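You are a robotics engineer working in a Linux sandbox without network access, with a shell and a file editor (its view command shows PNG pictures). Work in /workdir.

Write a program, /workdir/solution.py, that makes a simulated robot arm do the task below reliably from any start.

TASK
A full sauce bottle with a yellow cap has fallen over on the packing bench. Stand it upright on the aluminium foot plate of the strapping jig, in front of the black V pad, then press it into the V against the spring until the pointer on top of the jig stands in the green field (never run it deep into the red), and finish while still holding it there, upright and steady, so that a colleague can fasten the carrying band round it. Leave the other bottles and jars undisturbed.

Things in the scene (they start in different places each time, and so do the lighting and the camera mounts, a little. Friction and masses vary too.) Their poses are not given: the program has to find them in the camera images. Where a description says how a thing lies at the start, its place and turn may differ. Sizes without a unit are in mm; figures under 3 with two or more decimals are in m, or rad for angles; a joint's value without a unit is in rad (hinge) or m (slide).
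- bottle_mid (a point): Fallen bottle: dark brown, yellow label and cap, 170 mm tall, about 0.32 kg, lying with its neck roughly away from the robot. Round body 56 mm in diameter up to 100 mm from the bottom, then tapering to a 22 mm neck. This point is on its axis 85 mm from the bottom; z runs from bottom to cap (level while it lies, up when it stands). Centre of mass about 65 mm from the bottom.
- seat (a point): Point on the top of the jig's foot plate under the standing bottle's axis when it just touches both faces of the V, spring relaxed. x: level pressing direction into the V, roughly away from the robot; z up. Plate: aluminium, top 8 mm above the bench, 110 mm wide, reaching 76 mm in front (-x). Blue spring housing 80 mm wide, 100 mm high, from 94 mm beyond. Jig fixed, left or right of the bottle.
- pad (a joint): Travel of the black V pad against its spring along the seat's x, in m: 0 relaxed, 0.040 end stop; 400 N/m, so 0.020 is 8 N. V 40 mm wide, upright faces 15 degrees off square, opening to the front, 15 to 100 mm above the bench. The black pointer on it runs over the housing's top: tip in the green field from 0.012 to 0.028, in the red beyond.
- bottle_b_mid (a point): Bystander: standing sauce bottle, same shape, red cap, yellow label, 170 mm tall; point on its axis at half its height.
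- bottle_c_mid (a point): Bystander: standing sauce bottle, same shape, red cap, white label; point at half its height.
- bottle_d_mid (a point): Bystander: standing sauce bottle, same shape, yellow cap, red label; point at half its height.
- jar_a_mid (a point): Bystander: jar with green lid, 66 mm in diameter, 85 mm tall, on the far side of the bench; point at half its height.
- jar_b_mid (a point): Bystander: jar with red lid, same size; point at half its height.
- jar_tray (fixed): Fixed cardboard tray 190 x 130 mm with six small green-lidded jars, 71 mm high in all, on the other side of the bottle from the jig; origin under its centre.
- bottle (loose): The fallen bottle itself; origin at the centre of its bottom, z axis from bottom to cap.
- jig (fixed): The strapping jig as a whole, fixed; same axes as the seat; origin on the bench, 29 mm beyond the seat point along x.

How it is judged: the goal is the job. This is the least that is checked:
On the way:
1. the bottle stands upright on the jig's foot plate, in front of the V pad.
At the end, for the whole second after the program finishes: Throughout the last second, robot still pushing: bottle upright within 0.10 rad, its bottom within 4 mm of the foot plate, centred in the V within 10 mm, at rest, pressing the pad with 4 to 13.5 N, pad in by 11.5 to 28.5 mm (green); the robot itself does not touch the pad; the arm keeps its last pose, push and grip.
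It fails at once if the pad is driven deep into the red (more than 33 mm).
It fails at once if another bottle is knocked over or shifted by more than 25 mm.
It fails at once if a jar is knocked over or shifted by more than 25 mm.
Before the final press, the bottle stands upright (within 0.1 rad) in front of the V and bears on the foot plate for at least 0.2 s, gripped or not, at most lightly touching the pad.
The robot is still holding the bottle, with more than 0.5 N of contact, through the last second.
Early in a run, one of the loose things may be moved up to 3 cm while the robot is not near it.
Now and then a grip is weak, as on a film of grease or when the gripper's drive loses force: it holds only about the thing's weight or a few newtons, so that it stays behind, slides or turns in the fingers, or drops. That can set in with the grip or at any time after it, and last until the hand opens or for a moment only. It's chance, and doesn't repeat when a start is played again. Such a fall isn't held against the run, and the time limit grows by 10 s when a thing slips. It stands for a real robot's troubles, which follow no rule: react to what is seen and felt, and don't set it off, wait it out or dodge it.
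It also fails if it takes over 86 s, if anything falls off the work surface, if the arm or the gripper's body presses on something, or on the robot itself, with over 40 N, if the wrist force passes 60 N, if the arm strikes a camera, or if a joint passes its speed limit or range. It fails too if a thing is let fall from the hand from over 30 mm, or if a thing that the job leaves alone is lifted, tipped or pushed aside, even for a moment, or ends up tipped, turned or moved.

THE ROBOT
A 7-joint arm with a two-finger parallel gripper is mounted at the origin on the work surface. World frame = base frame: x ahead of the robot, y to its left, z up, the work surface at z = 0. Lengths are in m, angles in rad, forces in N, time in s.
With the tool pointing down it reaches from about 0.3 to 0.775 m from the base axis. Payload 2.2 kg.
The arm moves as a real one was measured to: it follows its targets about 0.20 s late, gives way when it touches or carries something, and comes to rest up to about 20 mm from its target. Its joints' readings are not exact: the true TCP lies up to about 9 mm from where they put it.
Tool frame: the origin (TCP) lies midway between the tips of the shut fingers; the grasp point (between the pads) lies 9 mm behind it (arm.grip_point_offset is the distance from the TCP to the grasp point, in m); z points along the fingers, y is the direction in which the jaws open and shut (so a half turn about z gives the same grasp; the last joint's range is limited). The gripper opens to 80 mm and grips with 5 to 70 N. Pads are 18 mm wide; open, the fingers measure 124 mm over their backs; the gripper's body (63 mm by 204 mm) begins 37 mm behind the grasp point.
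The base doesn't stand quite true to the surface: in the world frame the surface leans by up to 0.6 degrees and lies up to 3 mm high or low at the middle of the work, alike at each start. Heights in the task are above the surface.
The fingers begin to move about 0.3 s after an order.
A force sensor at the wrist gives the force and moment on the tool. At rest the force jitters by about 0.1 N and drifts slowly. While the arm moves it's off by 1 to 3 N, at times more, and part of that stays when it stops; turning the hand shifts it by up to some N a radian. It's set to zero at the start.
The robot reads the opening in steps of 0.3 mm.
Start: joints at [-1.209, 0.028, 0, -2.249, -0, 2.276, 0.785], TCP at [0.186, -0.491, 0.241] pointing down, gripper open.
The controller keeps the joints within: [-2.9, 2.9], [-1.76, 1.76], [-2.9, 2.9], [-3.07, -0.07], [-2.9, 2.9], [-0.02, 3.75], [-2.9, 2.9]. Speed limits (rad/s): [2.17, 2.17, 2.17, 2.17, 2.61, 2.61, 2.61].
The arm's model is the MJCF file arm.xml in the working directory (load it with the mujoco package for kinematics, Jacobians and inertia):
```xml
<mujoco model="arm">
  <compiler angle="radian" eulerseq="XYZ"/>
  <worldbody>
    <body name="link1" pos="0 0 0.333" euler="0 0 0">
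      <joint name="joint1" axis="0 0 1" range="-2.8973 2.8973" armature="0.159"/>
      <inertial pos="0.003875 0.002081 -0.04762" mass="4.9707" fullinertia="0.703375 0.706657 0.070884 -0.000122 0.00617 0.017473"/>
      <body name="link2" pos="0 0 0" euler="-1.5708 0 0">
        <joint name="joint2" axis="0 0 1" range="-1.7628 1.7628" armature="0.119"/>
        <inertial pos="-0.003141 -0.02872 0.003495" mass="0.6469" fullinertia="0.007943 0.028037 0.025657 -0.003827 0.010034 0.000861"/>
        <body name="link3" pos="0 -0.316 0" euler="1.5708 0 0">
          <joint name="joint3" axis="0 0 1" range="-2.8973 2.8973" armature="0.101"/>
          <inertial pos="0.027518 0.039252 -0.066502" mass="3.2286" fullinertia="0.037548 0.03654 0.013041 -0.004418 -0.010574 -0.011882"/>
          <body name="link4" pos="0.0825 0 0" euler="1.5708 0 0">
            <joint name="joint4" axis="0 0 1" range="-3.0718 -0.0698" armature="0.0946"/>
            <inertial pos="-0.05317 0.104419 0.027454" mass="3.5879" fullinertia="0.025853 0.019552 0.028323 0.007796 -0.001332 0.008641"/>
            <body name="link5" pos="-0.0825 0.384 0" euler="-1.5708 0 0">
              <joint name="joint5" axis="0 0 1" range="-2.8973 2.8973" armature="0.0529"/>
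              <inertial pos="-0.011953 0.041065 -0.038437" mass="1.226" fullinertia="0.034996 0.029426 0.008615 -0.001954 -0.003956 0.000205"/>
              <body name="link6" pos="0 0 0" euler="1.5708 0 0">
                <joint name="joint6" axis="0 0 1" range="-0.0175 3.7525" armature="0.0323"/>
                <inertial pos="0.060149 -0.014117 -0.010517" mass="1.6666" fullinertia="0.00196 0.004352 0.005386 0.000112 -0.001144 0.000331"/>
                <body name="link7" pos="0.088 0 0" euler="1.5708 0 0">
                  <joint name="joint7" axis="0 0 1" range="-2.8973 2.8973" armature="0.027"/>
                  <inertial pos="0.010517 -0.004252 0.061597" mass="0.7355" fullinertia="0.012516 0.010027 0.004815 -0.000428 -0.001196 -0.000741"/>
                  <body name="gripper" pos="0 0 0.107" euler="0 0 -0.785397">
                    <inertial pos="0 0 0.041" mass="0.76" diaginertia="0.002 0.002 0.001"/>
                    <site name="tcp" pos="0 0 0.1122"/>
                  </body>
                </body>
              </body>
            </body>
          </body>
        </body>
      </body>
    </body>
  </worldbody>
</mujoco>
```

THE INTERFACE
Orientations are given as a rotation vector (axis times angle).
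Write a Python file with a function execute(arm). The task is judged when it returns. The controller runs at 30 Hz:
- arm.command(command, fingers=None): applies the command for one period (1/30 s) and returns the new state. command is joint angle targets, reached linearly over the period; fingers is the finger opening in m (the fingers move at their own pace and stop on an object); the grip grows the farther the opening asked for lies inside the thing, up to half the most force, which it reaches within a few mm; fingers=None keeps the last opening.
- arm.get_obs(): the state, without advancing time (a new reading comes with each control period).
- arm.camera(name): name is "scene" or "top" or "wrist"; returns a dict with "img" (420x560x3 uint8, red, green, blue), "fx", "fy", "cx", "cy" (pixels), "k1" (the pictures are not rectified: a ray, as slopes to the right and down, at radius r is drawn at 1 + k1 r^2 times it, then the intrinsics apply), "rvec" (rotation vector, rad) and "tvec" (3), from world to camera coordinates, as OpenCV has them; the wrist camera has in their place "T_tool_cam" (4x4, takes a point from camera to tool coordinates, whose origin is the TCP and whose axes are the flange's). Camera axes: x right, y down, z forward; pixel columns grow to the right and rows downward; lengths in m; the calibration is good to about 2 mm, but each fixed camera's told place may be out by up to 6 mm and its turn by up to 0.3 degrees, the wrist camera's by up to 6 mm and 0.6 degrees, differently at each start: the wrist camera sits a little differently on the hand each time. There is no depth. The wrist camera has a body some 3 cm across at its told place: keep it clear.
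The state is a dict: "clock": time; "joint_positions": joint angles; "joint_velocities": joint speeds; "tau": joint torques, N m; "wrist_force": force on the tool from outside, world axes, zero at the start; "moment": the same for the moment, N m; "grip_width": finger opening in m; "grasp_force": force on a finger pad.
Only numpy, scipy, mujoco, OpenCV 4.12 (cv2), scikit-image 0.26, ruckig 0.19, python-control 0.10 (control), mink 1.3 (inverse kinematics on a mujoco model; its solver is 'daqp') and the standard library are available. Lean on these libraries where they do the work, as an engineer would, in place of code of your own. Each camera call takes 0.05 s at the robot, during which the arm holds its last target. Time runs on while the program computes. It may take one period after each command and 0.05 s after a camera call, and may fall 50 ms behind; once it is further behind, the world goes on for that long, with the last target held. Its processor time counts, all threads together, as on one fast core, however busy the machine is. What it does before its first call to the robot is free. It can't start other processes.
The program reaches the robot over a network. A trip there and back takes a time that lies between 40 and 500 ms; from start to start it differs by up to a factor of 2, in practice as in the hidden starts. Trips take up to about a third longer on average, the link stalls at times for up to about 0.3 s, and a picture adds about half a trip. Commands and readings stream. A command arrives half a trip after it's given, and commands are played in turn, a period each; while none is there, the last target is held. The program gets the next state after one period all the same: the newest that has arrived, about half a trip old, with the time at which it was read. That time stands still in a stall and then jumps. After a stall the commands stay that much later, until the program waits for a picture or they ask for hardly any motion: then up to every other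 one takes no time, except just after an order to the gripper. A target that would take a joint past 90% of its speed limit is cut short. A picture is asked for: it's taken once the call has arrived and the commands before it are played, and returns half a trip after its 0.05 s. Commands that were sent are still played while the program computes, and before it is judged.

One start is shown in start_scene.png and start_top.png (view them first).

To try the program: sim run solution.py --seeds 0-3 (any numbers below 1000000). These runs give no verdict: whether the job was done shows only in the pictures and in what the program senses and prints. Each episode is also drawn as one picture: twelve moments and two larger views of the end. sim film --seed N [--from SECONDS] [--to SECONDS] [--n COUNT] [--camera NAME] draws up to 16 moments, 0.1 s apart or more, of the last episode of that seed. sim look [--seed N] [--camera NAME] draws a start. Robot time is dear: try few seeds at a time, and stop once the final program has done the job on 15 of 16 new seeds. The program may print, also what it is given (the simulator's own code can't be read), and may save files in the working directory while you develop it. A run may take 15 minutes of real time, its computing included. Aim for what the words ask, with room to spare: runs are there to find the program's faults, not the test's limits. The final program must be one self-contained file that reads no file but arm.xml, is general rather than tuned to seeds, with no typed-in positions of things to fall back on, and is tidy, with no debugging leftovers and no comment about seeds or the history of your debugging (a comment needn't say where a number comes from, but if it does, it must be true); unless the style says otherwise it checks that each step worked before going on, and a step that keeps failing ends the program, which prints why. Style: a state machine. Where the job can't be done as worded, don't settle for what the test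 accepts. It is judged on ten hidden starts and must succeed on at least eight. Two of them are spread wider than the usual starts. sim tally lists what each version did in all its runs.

View /workdir/start_scene.png

View /workdir/start_top.png

```bash
cd /workdir; ls -la; sim --help; sim run --help; sim look --help; sim film --help; nproc; python -V
```

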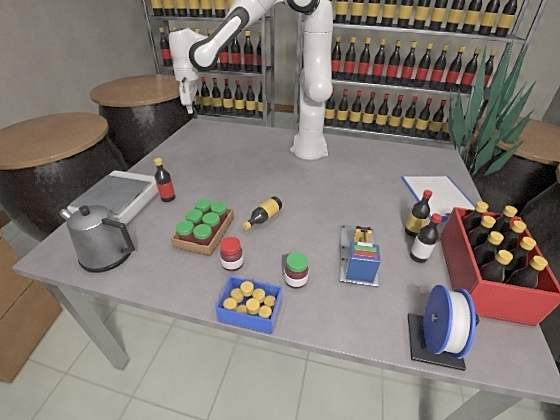

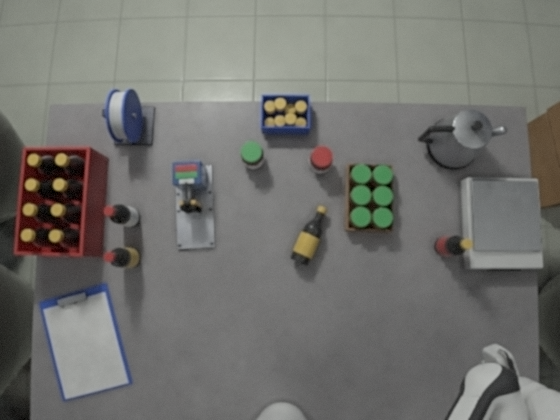

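```text
total 648
drwxr-xr-x  3 agent agent   4096 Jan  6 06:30 .
drwxr-xr-x 23 root  root    4096 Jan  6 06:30 ..
-rw-r--r--  1 agent agent   2541 Jan  1  1970 arm.xml
drwxr-xr-x  2 agent agent   4096 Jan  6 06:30 pics
-rw-r--r--  1 agent agent 364242 Jan  1  1970 start_scene.png
-rw-r--r--  1 agent agent 281077 Jan  1  1970 start_top.png
usage: sim [-h] {run,look,film,tally} ...

positional arguments:
  {run,look,film,tally}

options:
  -h, --help            show this help message and exit
usage: sim run [-h] [--seeds SEEDS] [--film] program

positional arguments:
  program

options:
  -h, --help     show this help message and exit
  --seeds SEEDS
  --film
usage: sim look [-h] [--seed SEED] [--camera CAMERA]

options:
  -h, --help       show this help message and exit
  --seed SEED
  --camera CAMERA
usage: sim film [-h] [--seed SEED] [--from START] [--to STOP] [--n N]
                [--camera CAMERA]

options:
  -h, --help       show this help message and exit
  --seed SEED
  --from START
  --to STOP
  --n N
  --camera CAMERA
4
Python 3.13.15
```

```bash
cd /workdir; for s in 1 2 3 4 5 6; do sim look --seed $s --camera top; done; sim look --seed 1 --camera wrist; sim look --seed 1; ls -la pics; sim tally; pip list 2>/dev/null
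```

```text
picture: /workdir/pics/look_1.png
picture: /workdir/pics/look_2.png
picture: /workdir/pics/look_3.png
picture: /workdir/pics/look_4.png
picture: /workdir/pics/look_5.png
picture: /workdir/pics/look_6.png
picture: /workdir/pics/look_7.png
picture: /workdir/pics/look_8.png
total 2300
drwxr-xr-x 2 agent agent   4096 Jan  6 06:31 .
drwxr-xr-x 3 agent agent   4096 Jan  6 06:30 ..
-rw-r--r-- 1 agent agent 279895 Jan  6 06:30 look_1.png
-rw-r--r-- 1 agent agent 279456 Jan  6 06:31 look_2.png
-rw-r--r-- 1 agent agent 281239 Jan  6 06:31 look_3.png
-rw-r--r-- 1 agent agent 280490 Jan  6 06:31 look_4.png
-rw-r--r-- 1 agent agent 282124 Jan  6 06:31 look_5.png
-rw-r--r-- 1 agent agent 283412 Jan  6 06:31 look_6.png
-rw-r--r-- 1 agent agent 270982 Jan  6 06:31 look_7.png
-rw-r--r-- 1 agent agent 371598 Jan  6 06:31 look_8.png
no runs yet
```

```bash
cd /workdir; mkdir -p dev; python -c "
import cv2,numpy as np
I=[cv2.imread(f'pics/look_{i}.png') for i in range(1,10) if i<9]; I.append(I[0]*0)
print(I[0].shape)
cv2.imwrite('dev/m.png',np.vstack([np.hstack(I[i:i+3]) for i in (0,3,6)]))"
```

View /workdir/dev/m.png

```text
(420, 560, 3)
```

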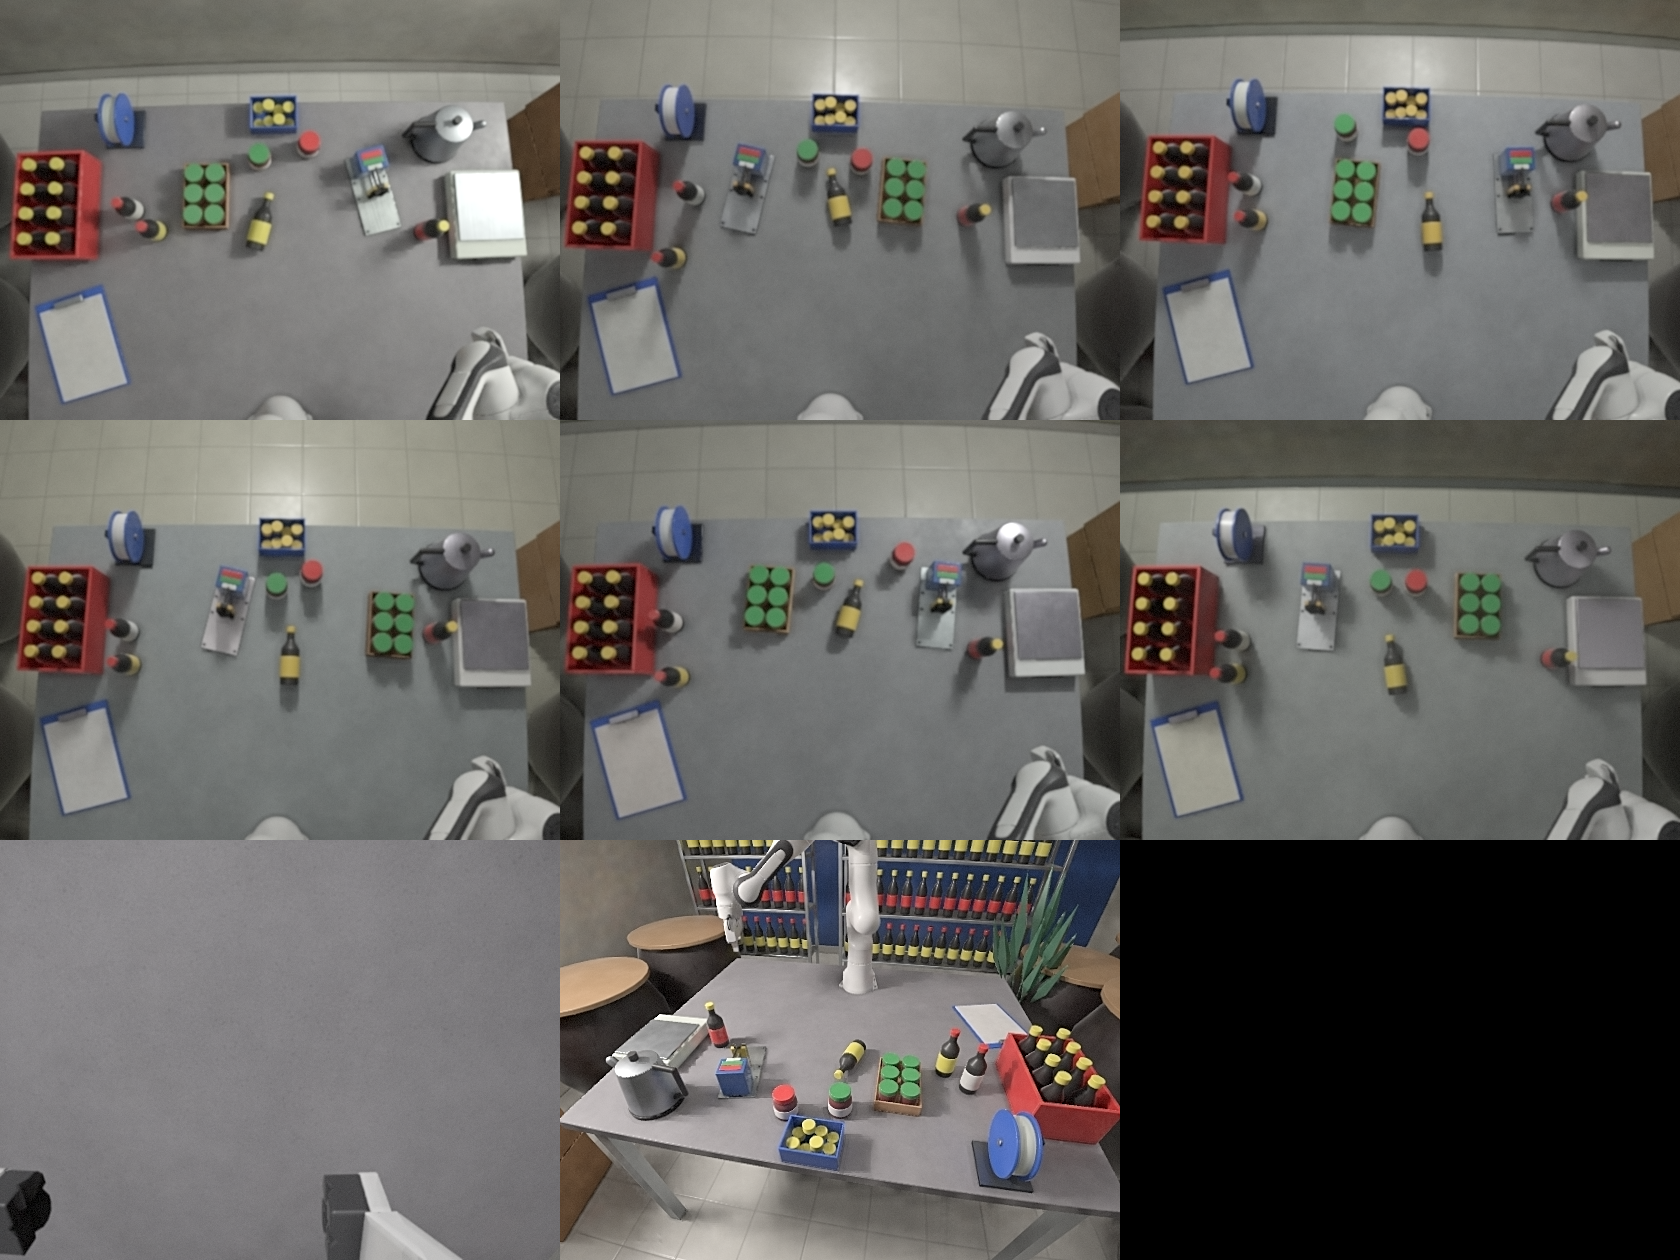

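```bash
cd /workdir; cat > dev/probe0.py <<'E'
import pickle,glob,numpy as np
def execute(arm):
    n=len(glob.glob('dev/p0_*.pkl'))
    d={'obs':arm.get_obs()}
    for c in ('top','scene','wrist'):
        d[c]=arm.camera(c); print(c,arm.get_obs()['clock'],{k:np.round(v,4).tolist() for k,v in d[c].items() if k!='img'})
    print(d['obs'])
    import time
    pickle.dump(d,open('dev/p0_%d.pkl'%(time.time_ns()//1000000),'wb'))
E
time sim run dev/probe0.py --seeds 0-7; ls dev
```

```text
seed 0: ran (2.75 s)
  peaks (forces smoothed over 0.04 s; joint_speed as a share of its limit): {'wrist_N': 0.08, 'joint_speed': 0.0}
  printed:
    top 0.3583 {'fx': 417.1411, 'fy': 417.1411, 'cx': 274.2344, 'cy': 210.8086, 'k1': -0.1033, 'rvec': [2.1404, -2.1573, 0.1356], 'tvec': [0.0012, 0.5993, 1.1426]}
    scene 0.8167 {'fx': 292.8121, 'fy': 292.8121, 'cx': 282.4833, 'cy': 210.7082, 'k1': -0.0512, 'rvec': [1.5389, 1.9136, -0.8574], 'tvec': [0.1077, -0.3161, 1.4361]}
    wrist 1.3083 {'fx': 401.9784, 'fy': 401.9784, 'cx': 278.4608, 'cy': 206.4247, 'k1': -0.0979, 'T_tool_cam': [[0.0004, -0.9368, -0.3498, 0.0753], [1.0, 0.0001, 0.0009, 0.0246], [-0.0007, -0.3498, 0.9368, -0.0927], [0.0, 0.0, 0.0, 1.0]]}
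    {'clock': 0.0, 'joint_positions': array([-1.20910973e+00,  3.28233228e-02,  1.18563858e-04, -2.25222624e+00,
           -6.51110061e-08,  2.27574130e+00,  7.85418283e-01]), 'joint_velocities': array([-0.00129415, -0.00051184, -0.00105599, -0.00058095,  0.00051185,
            0.00271071,  0.00058129]), 'tau': array([ -0.19431953, -30.20975495,  -0.09691201,  21.95597376,
             0.47307618,   2.62489425,   0.06347752]), 'wrist_force': array([0., 0., 0.]), 'moment': array([-0.00202214, -0.001308  , -0.00304162]), 'grasp_force': 0.0, 'grip_width': 0.080496}
seed 1: ran (2.53 s)
  peaks (forces smoothed over 0.04 s; joint_speed as a share of its limit): {'wrist_N': 0.08, 'joint_speed': 0.0}
  printed:
    top 0.275 {'fx': 417.1411, 'fy': 417.1411, 'cx': 274.2344, 'cy': 210.8086, 'k1': -0.1033, 'rvec': [2.1194, -2.1643, 0.1399], 'tvec': [0.0238, 0.5949, 1.1604]}
    scene 0.7 {'fx': 292.8121, 'fy': 292.8121, 'cx': 282.4833, 'cy': 210.7082, 'k1': -0.0512, 'rvec': [1.5586, 1.8587, -0.8573], 'tvec': [0.0751, -0.3149, 1.4206]}
    wrist 1.1083 {'fx': 401.9784, 'fy': 401.9784, 'cx': 278.4608, 'cy': 206.4247, 'k1': -0.0979, 'T_tool_cam': [[0.0004, -0.9368, -0.3498, 0.0753], [1.0, 0.0001, 0.0009, 0.0246], [-0.0007, -0.3498, 0.9368, -0.0927], [0.0, 0.0, 0.0, 1.0]]}
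    {'clock': 0.0, 'joint_positions': array([-1.20909798e+00,  3.28340955e-02,  1.02170694e-04, -2.25223795e+00,
            3.25548582e-06,  2.27577239e+00,  7.85395048e-01]), 'joint_velocities': array([-1.10486336e-03, -3.11246071e-05,  1.41357463e-03,  5.38840468e-04,
            6.74329234e-04,  1.72818464e-03,  9.52129871e-04]), 'tau': array([ -0.18903537, -30.17043578,  -0.07800985,  22.00277884,
             0.5081012 ,   2.63999557,   0.06286189]), 'wrist_force': array([0., 0., 0.]), 'moment': array([ 0.0030015 , -0.0068673 ,  0.00203176]), 'grasp_force': 0.0, 'grip_width': 0.080496}
seed 2: ran (2.53 s)
  peaks (forces smoothed over 0.04 s; joint_speed as a share of its limit): {'wrist_N': 0.08, 'joint_speed': 0.0}
  printed:
    top 0.2917 {'fx': 417.1411, 'fy': 417.1411, 'cx': 274.2344, 'cy': 210.8086, 'k1': -0.1033, 'rvec': [2.1741, -2.1404, 0.1662], 'tvec': [-0.0118, 0.6019, 1.1672]}
    scene 0.7 {'fx': 292.8121, 'fy': 292.8121, 'cx': 282.4833, 'cy': 210.7082, 'k1': -0.0512, 'rvec': [1.5454, 1.9099, -0.8921], 'tvec': [0.1294, -0.325, 1.4436]}
    wrist 1.1167 {'fx': 401.9784, 'fy': 401.9784, 'cx': 278.4608, 'cy': 206.4247, 'k1': -0.0979, 'T_tool_cam': [[0.0004, -0.9368, -0.3498, 0.0753], [1.0, 0.0001, 0.0009, 0.0246], [-0.0007, -0.3498, 0.9368, -0.0927], [0.0, 0.0, 0.0, 1.0]]}
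    {'clock': 0.0, 'joint_positions': array([-1.20908215e+00,  3.28344979e-02,  1.09730929e-04, -2.25222734e+00,
           -9.53349415e-06,  2.27578182e+00,  7.85402882e-01]), 'joint_velocities': array([ 0.00080715,  0.00048533,  0.00079173, -0.00152461,  0.00051454,
            0.00106772,  0.00055201]), 'tau': array([-1.95028861e-01, -3.02065263e+01, -1.36775463e-01,  2.19555449e+01,
            4.83848084e-01,  2.62756279e+00,  2.09476197e-02]), 'wrist_force': array([0., 0., 0.]), 'moment': array([ 0.00075592,  0.00394368, -0.00214787]), 'grasp_force': 0.0, 'grip_width': 0.080496}
seed 3: ran (2.39 s)
  peaks (forces smoothed over 0.04 s; joint_speed as a share of its limit): {'wrist_N': 0.08, 'joint_speed': 0.0}
  printed:
    top 0.25 {'fx': 417.1411, 'fy': 417.1411, 'cx': 274.2344, 'cy': 210.8086, 'k1': -0.1033, 'rvec': [2.1811, -2.1328, 0.0962], 'tvec': [0.01, 0.5796, 1.184]}
    scene 0.6083 {'fx': 292.8121, 'fy': 292.8121, 'cx': 282.4833, 'cy': 210.7082, 'k1': -0.0512, 'rvec': [1.5504, 1.901, -0.8731], 'tvec': [0.1201, -0.3273, 1.4421]}
    wrist 0.975 {'fx': 401.9784, 'fy': 401.9784, 'cx': 278.4608, 'cy': 206.4247, 'k1': -0.0979, 'T_tool_cam': [[0.0004, -0.9368, -0.3498, 0.0753], [1.0, 0.0001, 0.0009, 0.0246], [-0.0007, -0.3498, 0.9368, -0.0927], [0.0, 0.0, 0.0, 1.0]]}
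    {'clock': 0.0, 'joint_positions': array([-1.20909355e+00,  3.28323828e-02,  9.79902689e-05, -2.25222868e+00,
            1.90762484e-05,  2.27576619e+00,  7.85406589e-01]), 'joint_velocities': array([ 1.31492021e-04,  7.40793352e-04, -2.39428128e-04, -1.22323169e-03,
           -1.12574319e-04, -4.19273573e-05,  3.83208643e-04]), 'tau': array([ -0.15510965, -30.18973568,  -0.11624736,  21.91963654,
             0.48282586,   2.65038462,   0.07106797]), 'wrist_force': array([0., 0., 0.]), 'moment': array([-0.00199763, -0.00277707, -0.00424662]), 'grasp_force': 0.0, 'grip_width': 0.080496}
seed 4: ran (2.88 s)
  peaks (forces smoothed over 0.04 s; joint_speed as a share of its limit): {'wrist_N': 0.08, 'joint_speed': 0.0}
  printed:
    top 0.3417 {'fx': 417.1411, 'fy': 417.1411, 'cx': 274.2344, 'cy': 210.8086, 'k1': -0.1033, 'rvec': [2.1455, -2.1237, 0.1286], 'tvec': [0.0101, 0.5996, 1.1622]}
    scene 0.8833 {'fx': 292.8121, 'fy': 292.8121, 'cx': 282.4833, 'cy': 210.7082, 'k1': -0.0512, 'rvec': [1.5434, 1.872, -0.8908], 'tvec': [0.0816, -0.2909, 1.453]}
    wrist 1.4333 {'fx': 401.9784, 'fy': 401.9784, 'cx': 278.4608, 'cy': 206.4247, 'k1': -0.0979, 'T_tool_cam': [[0.0004, -0.9368, -0.3498, 0.0753], [1.0, 0.0001, 0.0009, 0.0246], [-0.0007, -0.3498, 0.9368, -0.0927], [0.0, 0.0, 0.0, 1.0]]}
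    {'clock': 0.0, 'joint_positions': array([-1.20909520e+00,  3.28345904e-02,  1.06411564e-04, -2.25221925e+00,
            5.70753952e-06,  2.27576539e+00,  7.85381080e-01]), 'joint_velocities': array([-0.00037399, -0.00055056, -0.00057823, -0.00027567,  0.00038387,
            0.00048637,  0.00037985]), 'tau': array([-1.80918493e-01, -3.02383475e+01, -1.30615857e-01,  2.19627556e+01,
            4.64939078e-01,  2.67932568e+00,  1.14225549e-02]), 'wrist_force': array([0., 0., 0.]), 'moment': array([ 0.00788774, -0.00566531,  0.00847054]), 'grasp_force': 0.0, 'grip_width': 0.080496}
seed 5: ran (2.33 s)
  peaks (forces smoothed over 0.04 s; joint_speed as a share of its limit): {'wrist_N': 0.08, 'joint_speed': 0.0}
  printed:
    top 0.2417 {'fx': 417.1411, 'fy': 417.1411, 'cx': 274.2344, 'cy': 210.8086, 'k1': -0.1033, 'rvec': [2.1415, -2.1754, 0.1482], 'tvec': [0.0089, 0.5881, 1.1585]}
    scene 0.5833 {'fx': 292.8121, 'fy': 292.8121, 'cx': 282.4833, 'cy': 210.7082, 'k1': -0.0512, 'rvec': [1.5191, 1.913, -0.8609], 'tvec': [0.1243, -0.3118, 1.4333]}
    wrist 0.9333 {'fx': 401.9784, 'fy': 401.9784, 'cx': 278.4608, 'cy': 206.4247, 'k1': -0.0979, 'T_tool_cam': [[0.0004, -0.9368, -0.3498, 0.0753], [1.0, 0.0001, 0.0009, 0.0246], [-0.0007, -0.3498, 0.9368, -0.0927], [0.0, 0.0, 0.0, 1.0]]}
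    {'clock': 0.0, 'joint_positions': array([-1.20909267e+00,  3.28221263e-02,  1.03355053e-04, -2.25224660e+00,
            7.94055779e-06,  2.27575062e+00,  7.85377520e-01]), 'joint_velocities': array([-0.00063463, -0.00112316,  0.00040963, -0.00060113,  0.00045798,
           -0.00088689, -0.00037063]), 'tau': array([ -0.16451856, -30.24789747,  -0.09457921,  21.90153815,
             0.45784384,   2.61779793,   0.07952308]), 'wrist_force': array([0., 0., 0.]), 'moment': array([-0.0006666 ,  0.00178429,  0.00286024]), 'grasp_force': 0.0, 'grip_width': 0.080496}
seed 6: ran (2.3 s)
  peaks (forces smoothed over 0.04 s; joint_speed as a share of its limit): {'wrist_N': 0.08, 'joint_speed': 0.0}
  printed:
    top 0.2417 {'fx': 417.1411, 'fy': 417.1411, 'cx': 274.2344, 'cy': 210.8086, 'k1': -0.1033, 'rvec': [2.1706, -2.1441, 0.1186], 'tvec': [-0.0129, 0.6017, 1.1644]}
    scene 0.575 {'fx': 292.8121, 'fy': 292.8121, 'cx': 282.4833, 'cy': 210.7082, 'k1': -0.0512, 'rvec': [1.5593, 1.8893, -0.8556], 'tvec': [0.0874, -0.3186, 1.4342]}
    wrist 0.9083 {'fx': 401.9784, 'fy': 401.9784, 'cx': 278.4608, 'cy': 206.4247, 'k1': -0.0979, 'T_tool_cam': [[0.0004, -0.9368, -0.3498, 0.0753], [1.0, 0.0001, 0.0009, 0.0246], [-0.0007, -0.3498, 0.9368, -0.0927], [0.0, 0.0, 0.0, 1.0]]}
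    {'clock': 0.0, 'joint_positions': array([-1.20911079e+00,  3.28201955e-02,  1.02930475e-04, -2.25223372e+00,
           -1.34399889e-05,  2.27577979e+00,  7.85397858e-01]), 'joint_velocities': array([ 8.55901950e-05, -6.51895310e-04, -3.97046352e-04, -1.79928041e-04,
            1.50879143e-04,  4.07284994e-04,  5.02434589e-04]), 'tau': array([ -0.14757392, -30.17247328,  -0.095234  ,  21.96302725,
             0.4404697 ,   2.64771727,   0.03541001]), 'wrist_force': array([0., 0., 0.]), 'moment': array([0.00347016, 0.00126283, 0.00160949]), 'grasp_force': 0.0, 'grip_width': 0.080496}
seed 7: ran (2.64 s)
  peaks (forces smoothed over 0.04 s; joint_speed as a share of its limit): {'wrist_N': 0.08, 'joint_speed': 0.0}
  printed:
    top 0.3167 {'fx': 417.1411, 'fy': 417.1411, 'cx': 274.2344, 'cy': 210.8086, 'k1': -0.1033, 'rvec': [2.1637, -2.1038, 0.1302], 'tvec': [0.0043, 0.5941, 1.1428]}
    scene 0.7667 {'fx': 292.8121, 'fy': 292.8121, 'cx': 282.4833, 'cy': 210.7082, 'k1': -0.0512, 'rvec': [1.5647, 1.8776, -0.8895], 'tvec': [0.1125, -0.3152, 1.4103]}
    wrist 1.2167 {'fx': 401.9784, 'fy': 401.9784, 'cx': 278.4608, 'cy': 206.4247, 'k1': -0.0979, 'T_tool_cam': [[0.0004, -0.9368, -0.3498, 0.0753], [1.0, 0.0001, 0.0009, 0.0246], [-0.0007, -0.3498, 0.9368, -0.0927], [0.0, 0.0, 0.0, 1.0]]}
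    {'clock': 0.0, 'joint_positions': array([-1.20910648e+00,  3.28349913e-02,  1.00425876e-04, -2.25225112e+00,
            5.80229917e-06,  2.27575443e+00,  7.85397240e-01]), 'joint_velocities': array([ 5.88533153e-05,  1.37864804e-04,  1.07825036e-03, -1.32278025e-03,
            3.64413715e-04,  1.25205564e-03, -1.04871979e-04]), 'tau': array([ -0.11364048, -30.23379046,  -0.16062785,  21.999413  ,
             0.46204811,   2.58262213,   0.0663674 ]), 'wrist_force': array([0., 0., 0.]), 'moment': array([-0.00423594,  0.00283674,  0.00768492]), 'grasp_force': 0.0, 'grip_width': 0.080496}
8 run
m.png
p0_1799217175942.pkl
p0_1799217176679.pkl
p0_1799217178307.pkl
p0_1799217178476.pkl
p0_1799217183845.pkl
p0_1799217184463.pkl
p0_1799217187150.pkl
p0_1799217188600.pkl
probe0.py

real	0m23.044s
user	0m0.085s
sys	0m0.012s
```

```bash
cd /workdir; cat > dev/k.py <<'E'
import mujoco,numpy as np,cv2,pickle,glob
from scipy.spatial.transform import Rotation as Rot
from scipy.optimize import least_squares
m=mujoco.MjModel.from_xml_path('arm.xml');d=mujoco.MjData(m)
lo,hi=m.jnt_range.T
def fk(q):
    d.qpos[:]=q;mujoco.mj_kinematics(m,d);return d.site_xpos[0].copy(),d.site_xmat[0].reshape(3,3).copy()
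def ik(p,R,q0,mg=0.1):
    def f(q):
        a,b=fk(q);return np.r_[a-p,0.3*Rot.from_matrix(b@R.T).as_rotvec(),1e-3*(q-q0)]
    r=least_squares(f,np.clip(q0,lo+mg+1e-3,hi-mg-1e-3),bounds=(lo+mg,hi-mg));return r.x,np.linalg.norm(r.fun[:6])
def Rt(az,el):
    z=np.array([np.cos(az)*np.cos(el),np.sin(az)*np.cos(el),-np.sin(el)]);y=np.array([np.sin(az),-np.cos(az),0]);return np.c_[np.cross(y,z),y,z]
def ray(c,uv):
    K=np.array([[c['fx'],0,c['cx']],[0,c['fy'],c['cy']],[0,0,1]])
    n=cv2.undistortPoints(np.array([[uv]],float),K,np.array([c['k1'],0,0,0]))[0,0]
    R=cv2.Rodrigues(np.array(c['rvec']))[0];return -R.T@c['tvec'],R.T@np.r_[n,1]
def pl(c,uv,z):
    o,v=ray(c,uv);return o+v*(z-o[2])/v[2]
E
cat > dev/t1.py <<'E'
from k import *
np.set_printoptions(precision=2,suppress=True,linewidth=200)
D=pickle.load(open(sorted(glob.glob('dev/p0_*'))[0],'rb'))
for c in('top','scene'):print(ray(D[c],(280,210)))
for uv in[(195,220),(308,240),(378,205),(395,205),(225,210),(295,250),(455,245),(120,258),(100,200),(465,220)]:print(uv,pl(D['top'],uv,0.01))
print(fk([-1.209, 0.028, 0, -2.249, -0, 2.276, 0.785]))
rng=np.random.default_rng(0)
for (x,y,az) in[(.55,.25,0),(.55,-.3,0),(.5,.18,0)]:
  for a in(20,30,40):
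    print(x,y,az,a);S=[]
    for t in range(40):
        q,e=ik(np.array([x,y,.09]),Rt(az,np.radians(a)),rng.uniform(lo,hi)*np.array([.3,.5,.4,1,1,1,1]))
        if e<1e-3 and q[1]>-0.3 and abs(q[0])<1.5:
            fk(q);S.append(np.r_[q,d.xpos[4][2],d.xpos[5]])
    S.sort(key=lambda s:s[4])
    for s in S[::max(1,len(S)//7)]:print('   ',s)
E
PYTHONPATH=dev python dev/t1.py
```

```text
Traceback (most recent call last):
  File "/workdir/dev/t1.py", line 1, in <module>
    from k import *
  File "/workdir/dev/k.py", line 1, in <module>
    import mujoco,numpy as np,cv2,pickle,glob
ModuleNotFoundError: No module named 'cv2'
```

```bash
cd /workdir; echo $PYTHONPATH; python dev/t1.py
```

```text
(array([ 0.42, -0.  ,  1.23]), array([ 0.14, -0.  , -0.99]))
(array([1.29, 0.13, 0.66]), array([-0.76, -0.13, -0.64]))
(195, 220) [0.58 0.25 0.01]
(308, 240) [ 0.51 -0.09  0.01]
(378, 205) [ 0.61 -0.3   0.01]
(395, 205) [ 0.61 -0.35  0.01]
(225, 210) [0.61 0.16 0.01]
(295, 250) [ 0.48 -0.05  0.01]
(455, 245) [ 0.49 -0.52  0.01]
(120, 258) [0.47 0.47 0.01]
(100, 200) [0.64 0.54 0.01]
(465, 220) [ 0.56 -0.56  0.01]
(array([ 0.19, -0.49,  0.24]), array([[ 0.35, -0.94, -0.  ],
       [-0.94, -0.35,  0.  ],
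       [-0.  , -0.  , -1.  ]]))
0.55 0.25 0 20
    [ 0.19  0.52  0.35 -2.3  -2.51  2.13 -2.72  0.57  0.37  0.22  0.24]
    [ 0.19  0.52  0.35 -2.3  -2.51  2.13 -2.72  0.57  0.37  0.22  0.24]
    [ 0.24  0.51  0.3  -2.3  -2.51  2.15 -2.7   0.57  0.37  0.22  0.24]
    [ 0.56  0.49 -0.01 -2.28 -2.47  2.23 -2.59  0.57  0.37  0.23  0.25]
    [ 0.6   0.49 -0.05 -2.28 -2.47  2.24 -2.58  0.57  0.37  0.23  0.25]
    [ 0.85  0.52 -0.29 -2.26 -2.45  2.31 -2.49  0.57  0.37  0.24  0.25]
0.55 0.25 0 30
    [-0.87  1.44  1.25 -2.37 -2.8   1.78  2.6   0.35  0.37  0.16  0.22]
    [-0.77  1.19  1.2  -2.35 -2.67  1.88  2.8   0.42  0.38  0.17  0.23]
    [-0.77  1.19  1.2  -2.35 -2.67  1.88  2.8   0.42  0.38  0.17  0.23]
    [-0.77  1.19  1.2  -2.35 -2.67  1.88  2.8   0.42  0.38  0.17  0.23]
    [ 0.24  0.47  0.26 -2.24 -2.41  2.4  -2.8   0.58  0.4   0.21  0.27]
    [ 0.68  0.47 -0.18 -2.21 -2.41  2.52 -2.64  0.58  0.4   0.23  0.27]
0.55 0.25 0 40
    [ 1.37  0.8  -0.9  -1.99 -2.8   3.07 -1.85  0.52  0.43  0.29  0.29]
    [-0.7   0.99  1.16 -2.28 -2.39  2.11  2.8   0.48  0.41  0.17  0.26]
    [-0.7   0.99  1.16 -2.28 -2.38  2.11  2.8   0.48  0.41  0.17  0.26]
    [ 0.64  0.47 -0.2  -2.14 -2.28  2.76 -2.8   0.58  0.43  0.21  0.29]
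    [ 1.35  0.85 -0.79 -2.38  0.21  3.65  1.51  0.5   0.34  0.19  0.18]
    [ 1.35  0.85 -0.79 -2.38  0.22  3.65  1.51  0.5   0.34  0.19  0.18]
    [ 1.35  0.85 -0.78 -2.38  0.23  3.65  1.5   0.5   0.34  0.19  0.18]
    [ 1.34  0.84 -0.77 -2.37  0.24  3.65  1.48  0.5   0.34  0.19  0.18]
0.55 -0.3 0 20
    [-1.06  0.59  0.43 -2.16  2.3   2.39 -2.2   0.55  0.37 -0.29  0.25]
    [-0.52  0.54 -0.11 -2.2   2.37  2.2  -2.01  0.56  0.37 -0.27  0.24]
    [-0.43  0.54 -0.2  -2.2   2.39  2.17 -1.98  0.56  0.37 -0.27  0.24]
    [-0.4   0.55 -0.23 -2.21  2.39  2.16 -1.97  0.56  0.37 -0.27  0.24]
    [-0.39  0.55 -0.24 -2.21  2.39  2.16 -1.97  0.56  0.37 -0.27  0.24]
    [-0.38  0.55 -0.25 -2.21  2.39  2.16 -1.97  0.56  0.37 -0.27  0.24]
    [-0.3   0.56 -0.33 -2.21  2.41  2.13 -1.94  0.56  0.37 -0.26  0.24]
    [-0.28  0.57 -0.35 -2.21  2.41  2.12 -1.93  0.56  0.37 -0.26  0.24]
    [-0.02  0.64 -0.6  -2.23  2.47  2.03 -1.83  0.55  0.37 -0.26  0.24]
    [ 0.08  0.68 -0.7  -2.24  2.5   1.98 -1.78  0.54  0.37 -0.25  0.23]
    [ 0.12  0.7  -0.74 -2.24  2.51  1.97 -1.76  0.53  0.37 -0.25  0.23]
    [ 0.24  0.79 -0.86 -2.25  2.56  1.91 -1.68  0.52  0.37 -0.25  0.23]
    [ 0.53  1.13 -1.1  -2.29  2.76  1.73 -1.4   0.43  0.36 -0.23  0.21]
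0.55 -0.3 0 30
    [-0.81  0.52  0.23 -2.13  2.26  2.54 -2.01  0.57  0.4  -0.27  0.27]
    [-0.58  0.51  0.   -2.14  2.27  2.47 -1.93  0.57  0.4  -0.26  0.27]
    [-0.52  0.51 -0.07 -2.15  2.28  2.45 -1.91  0.57  0.4  -0.26  0.27]
    [-0.43  0.51 -0.16 -2.15  2.28  2.42 -1.88  0.57  0.4  -0.26  0.27]
    [-0.4   0.51 -0.18 -2.16  2.29  2.41 -1.87  0.57  0.4  -0.26  0.27]
    [-0.12  0.56 -0.47 -2.18  2.32  2.31 -1.77  0.56  0.4  -0.25  0.26]
    [-0.01  0.59 -0.59 -2.18  2.33  2.26 -1.73  0.56  0.4  -0.25  0.26]
    [ 0.5   0.99 -1.09 -2.24  2.51  1.95 -1.39  0.47  0.39 -0.23  0.24]
0.55 -0.3 0 40
    [-1.16  0.78  0.42 -2.19 -0.86  3.65  0.75  0.51  0.33 -0.3   0.16]
    [-1.16  0.78  0.42 -2.19 -0.86  3.65  0.75  0.51  0.33 -0.3   0.16]
    [-1.16  0.78  0.42 -2.19 -0.86  3.65  0.75  0.51  0.33 -0.3   0.16]
    [-1.47  0.92  0.84 -2.29 -0.24  3.54 -0.01  0.48  0.34 -0.24  0.18]
    [-0.68  0.51  0.16 -2.08  2.11  2.73 -1.79  0.57  0.43 -0.25  0.29]
    [-0.54  0.5   0.01 -2.09  2.11  2.68 -1.74  0.57  0.43 -0.25  0.29]
    [-0.48  0.5  -0.04 -2.09  2.11  2.66 -1.72  0.57  0.43 -0.25  0.29]
    [-0.3   0.51 -0.23 -2.11  2.12  2.59 -1.66  0.57  0.43 -0.24  0.28]
    [ 0.13  0.62 -0.7  -2.14  2.17  2.4  -1.51  0.55  0.42 -0.23  0.28]
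    [ 0.42  0.83 -1.   -2.18  2.25  2.2  -1.35  0.51  0.41 -0.23  0.27]
0.5 0.18 0 20
    [-0.16  0.44  0.58 -2.55 -2.66  2.02 -2.69  0.59  0.32  0.15  0.24]
    [ 0.09  0.39  0.36 -2.54 -2.63  2.07 -2.6   0.6   0.32  0.16  0.25]
    [ 0.11  0.39  0.34 -2.54 -2.63  2.08 -2.59  0.6   0.32  0.16  0.25]
    [ 0.12  0.38  0.33 -2.54 -2.63  2.08 -2.59  0.6   0.32  0.16  0.25]
    [ 0.3   0.37  0.17 -2.53 -2.61  2.11 -2.54  0.6   0.32  0.16  0.25]
    [ 0.46  0.37  0.02 -2.53 -2.6   2.14 -2.5   0.6   0.32  0.17  0.25]
    [ 0.51  0.37 -0.03 -2.52 -2.6   2.14 -2.48  0.6   0.32  0.17  0.25]
    [ 0.85  0.39 -0.34 -2.51 -2.58  2.21 -2.38  0.6   0.32  0.18  0.25]
    [ 1.    0.42 -0.48 -2.5  -2.57  2.24 -2.33  0.59  0.32  0.18  0.25]
0.5 0.18 0 30
    [-1.05  1.2   1.22 -2.58 -2.8   1.88  2.77  0.42  0.33  0.1   0.23]
    [-1.03  1.16  1.21 -2.58 -2.78  1.89  2.8   0.43  0.33  0.1   0.23]
    [ 1.07  0.41 -0.6  -2.44 -2.6   2.52 -2.34  0.6   0.35  0.18  0.28]
    [ 0.8   0.35 -0.35 -2.45 -2.59  2.47 -2.46  0.6   0.35  0.17  0.28]
    [-0.28  0.41  0.66 -2.5  -2.58  2.27 -2.79  0.6   0.35  0.14  0.27]
    [-0.16  0.38  0.55 -2.49 -2.58  2.3  -2.75  0.6   0.35  0.15  0.27]
    [-0.09  0.36  0.49 -2.49 -2.58  2.32 -2.72  0.6   0.35  0.15  0.27]
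    [ 0.05  0.34  0.36 -2.48 -2.57  2.34 -2.68  0.6   0.35  0.15  0.27]
0.5 0.18 0 40
    [ 1.26  0.5  -0.82 -2.32 -2.73  2.84 -2.15  0.58  0.39  0.2   0.3 ]
    [ 0.91  0.37 -0.51 -2.35 -2.58  2.75 -2.46  0.6   0.39  0.17  0.3 ]
    [-0.99  0.99  1.24 -2.52 -2.5   2.1   2.8   0.48  0.36  0.1   0.26]
    [-0.99  0.99  1.24 -2.52 -2.5   2.1   2.8   0.48  0.36  0.1   0.26]
    [-0.99  0.99  1.24 -2.52 -2.5   2.1   2.8   0.48  0.36  0.1   0.26]
    [ 0.17  0.32  0.2  -2.4  -2.48  2.62 -2.76  0.61  0.38  0.15  0.29]
    [ 0.09  0.33  0.27 -2.4  -2.48  2.61 -2.79  0.61  0.38  0.14  0.29]
    [ 0.06  0.33  0.3  -2.4  -2.47  2.6  -2.8   0.61  0.38  0.14  0.29]
```

```bash
cd /workdir; cat > dev/t2.py <<'E'
from k import *
def ortho(c,z=0,s=.0016,x=(.3,.9),y=(-.62,.62)):
    X,Y=np.meshgrid(np.arange(x[1],x[0],-s),np.arange(y[1],y[0],-s),indexing='ij')
    P=np.c_[X.ravel(),Y.ravel(),np.full(X.size,z)]
    Q=P@cv2.Rodrigues(np.array(c['rvec']))[0].T+c['tvec'];n=Q[:,:2]/Q[:,2:];n*=1+c['k1']*(n**2).sum(1)[:,None]
    uv=(n*c['fx']+[c['cx'],c['cy']]).reshape(*X.shape,2).astype('f')
    I=cv2.remap(c['img'],uv[...,0],uv[...,1],cv2.INTER_CUBIC)[...,::-1].copy()
    for xx in np.arange(.3,.9,.1):
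        for yy in np.arange(-.6,.61,.1):cv2.circle(I,(int((y[1]-yy)/s),int((x[1]-xx)/s)),1,(255,255,0),-1)
    return I
if __name__=='__main__':
  I=[ortho(pickle.load(open(f,'rb'))['top']) for f in sorted(glob.glob('dev/p0_*'))]
  cv2.imwrite('dev/m.png',np.vstack([np.hstack(I[i:i+2]) for i in range(0,8,2)]))
E
python dev/t2.py
```

View /workdir/dev/m.png

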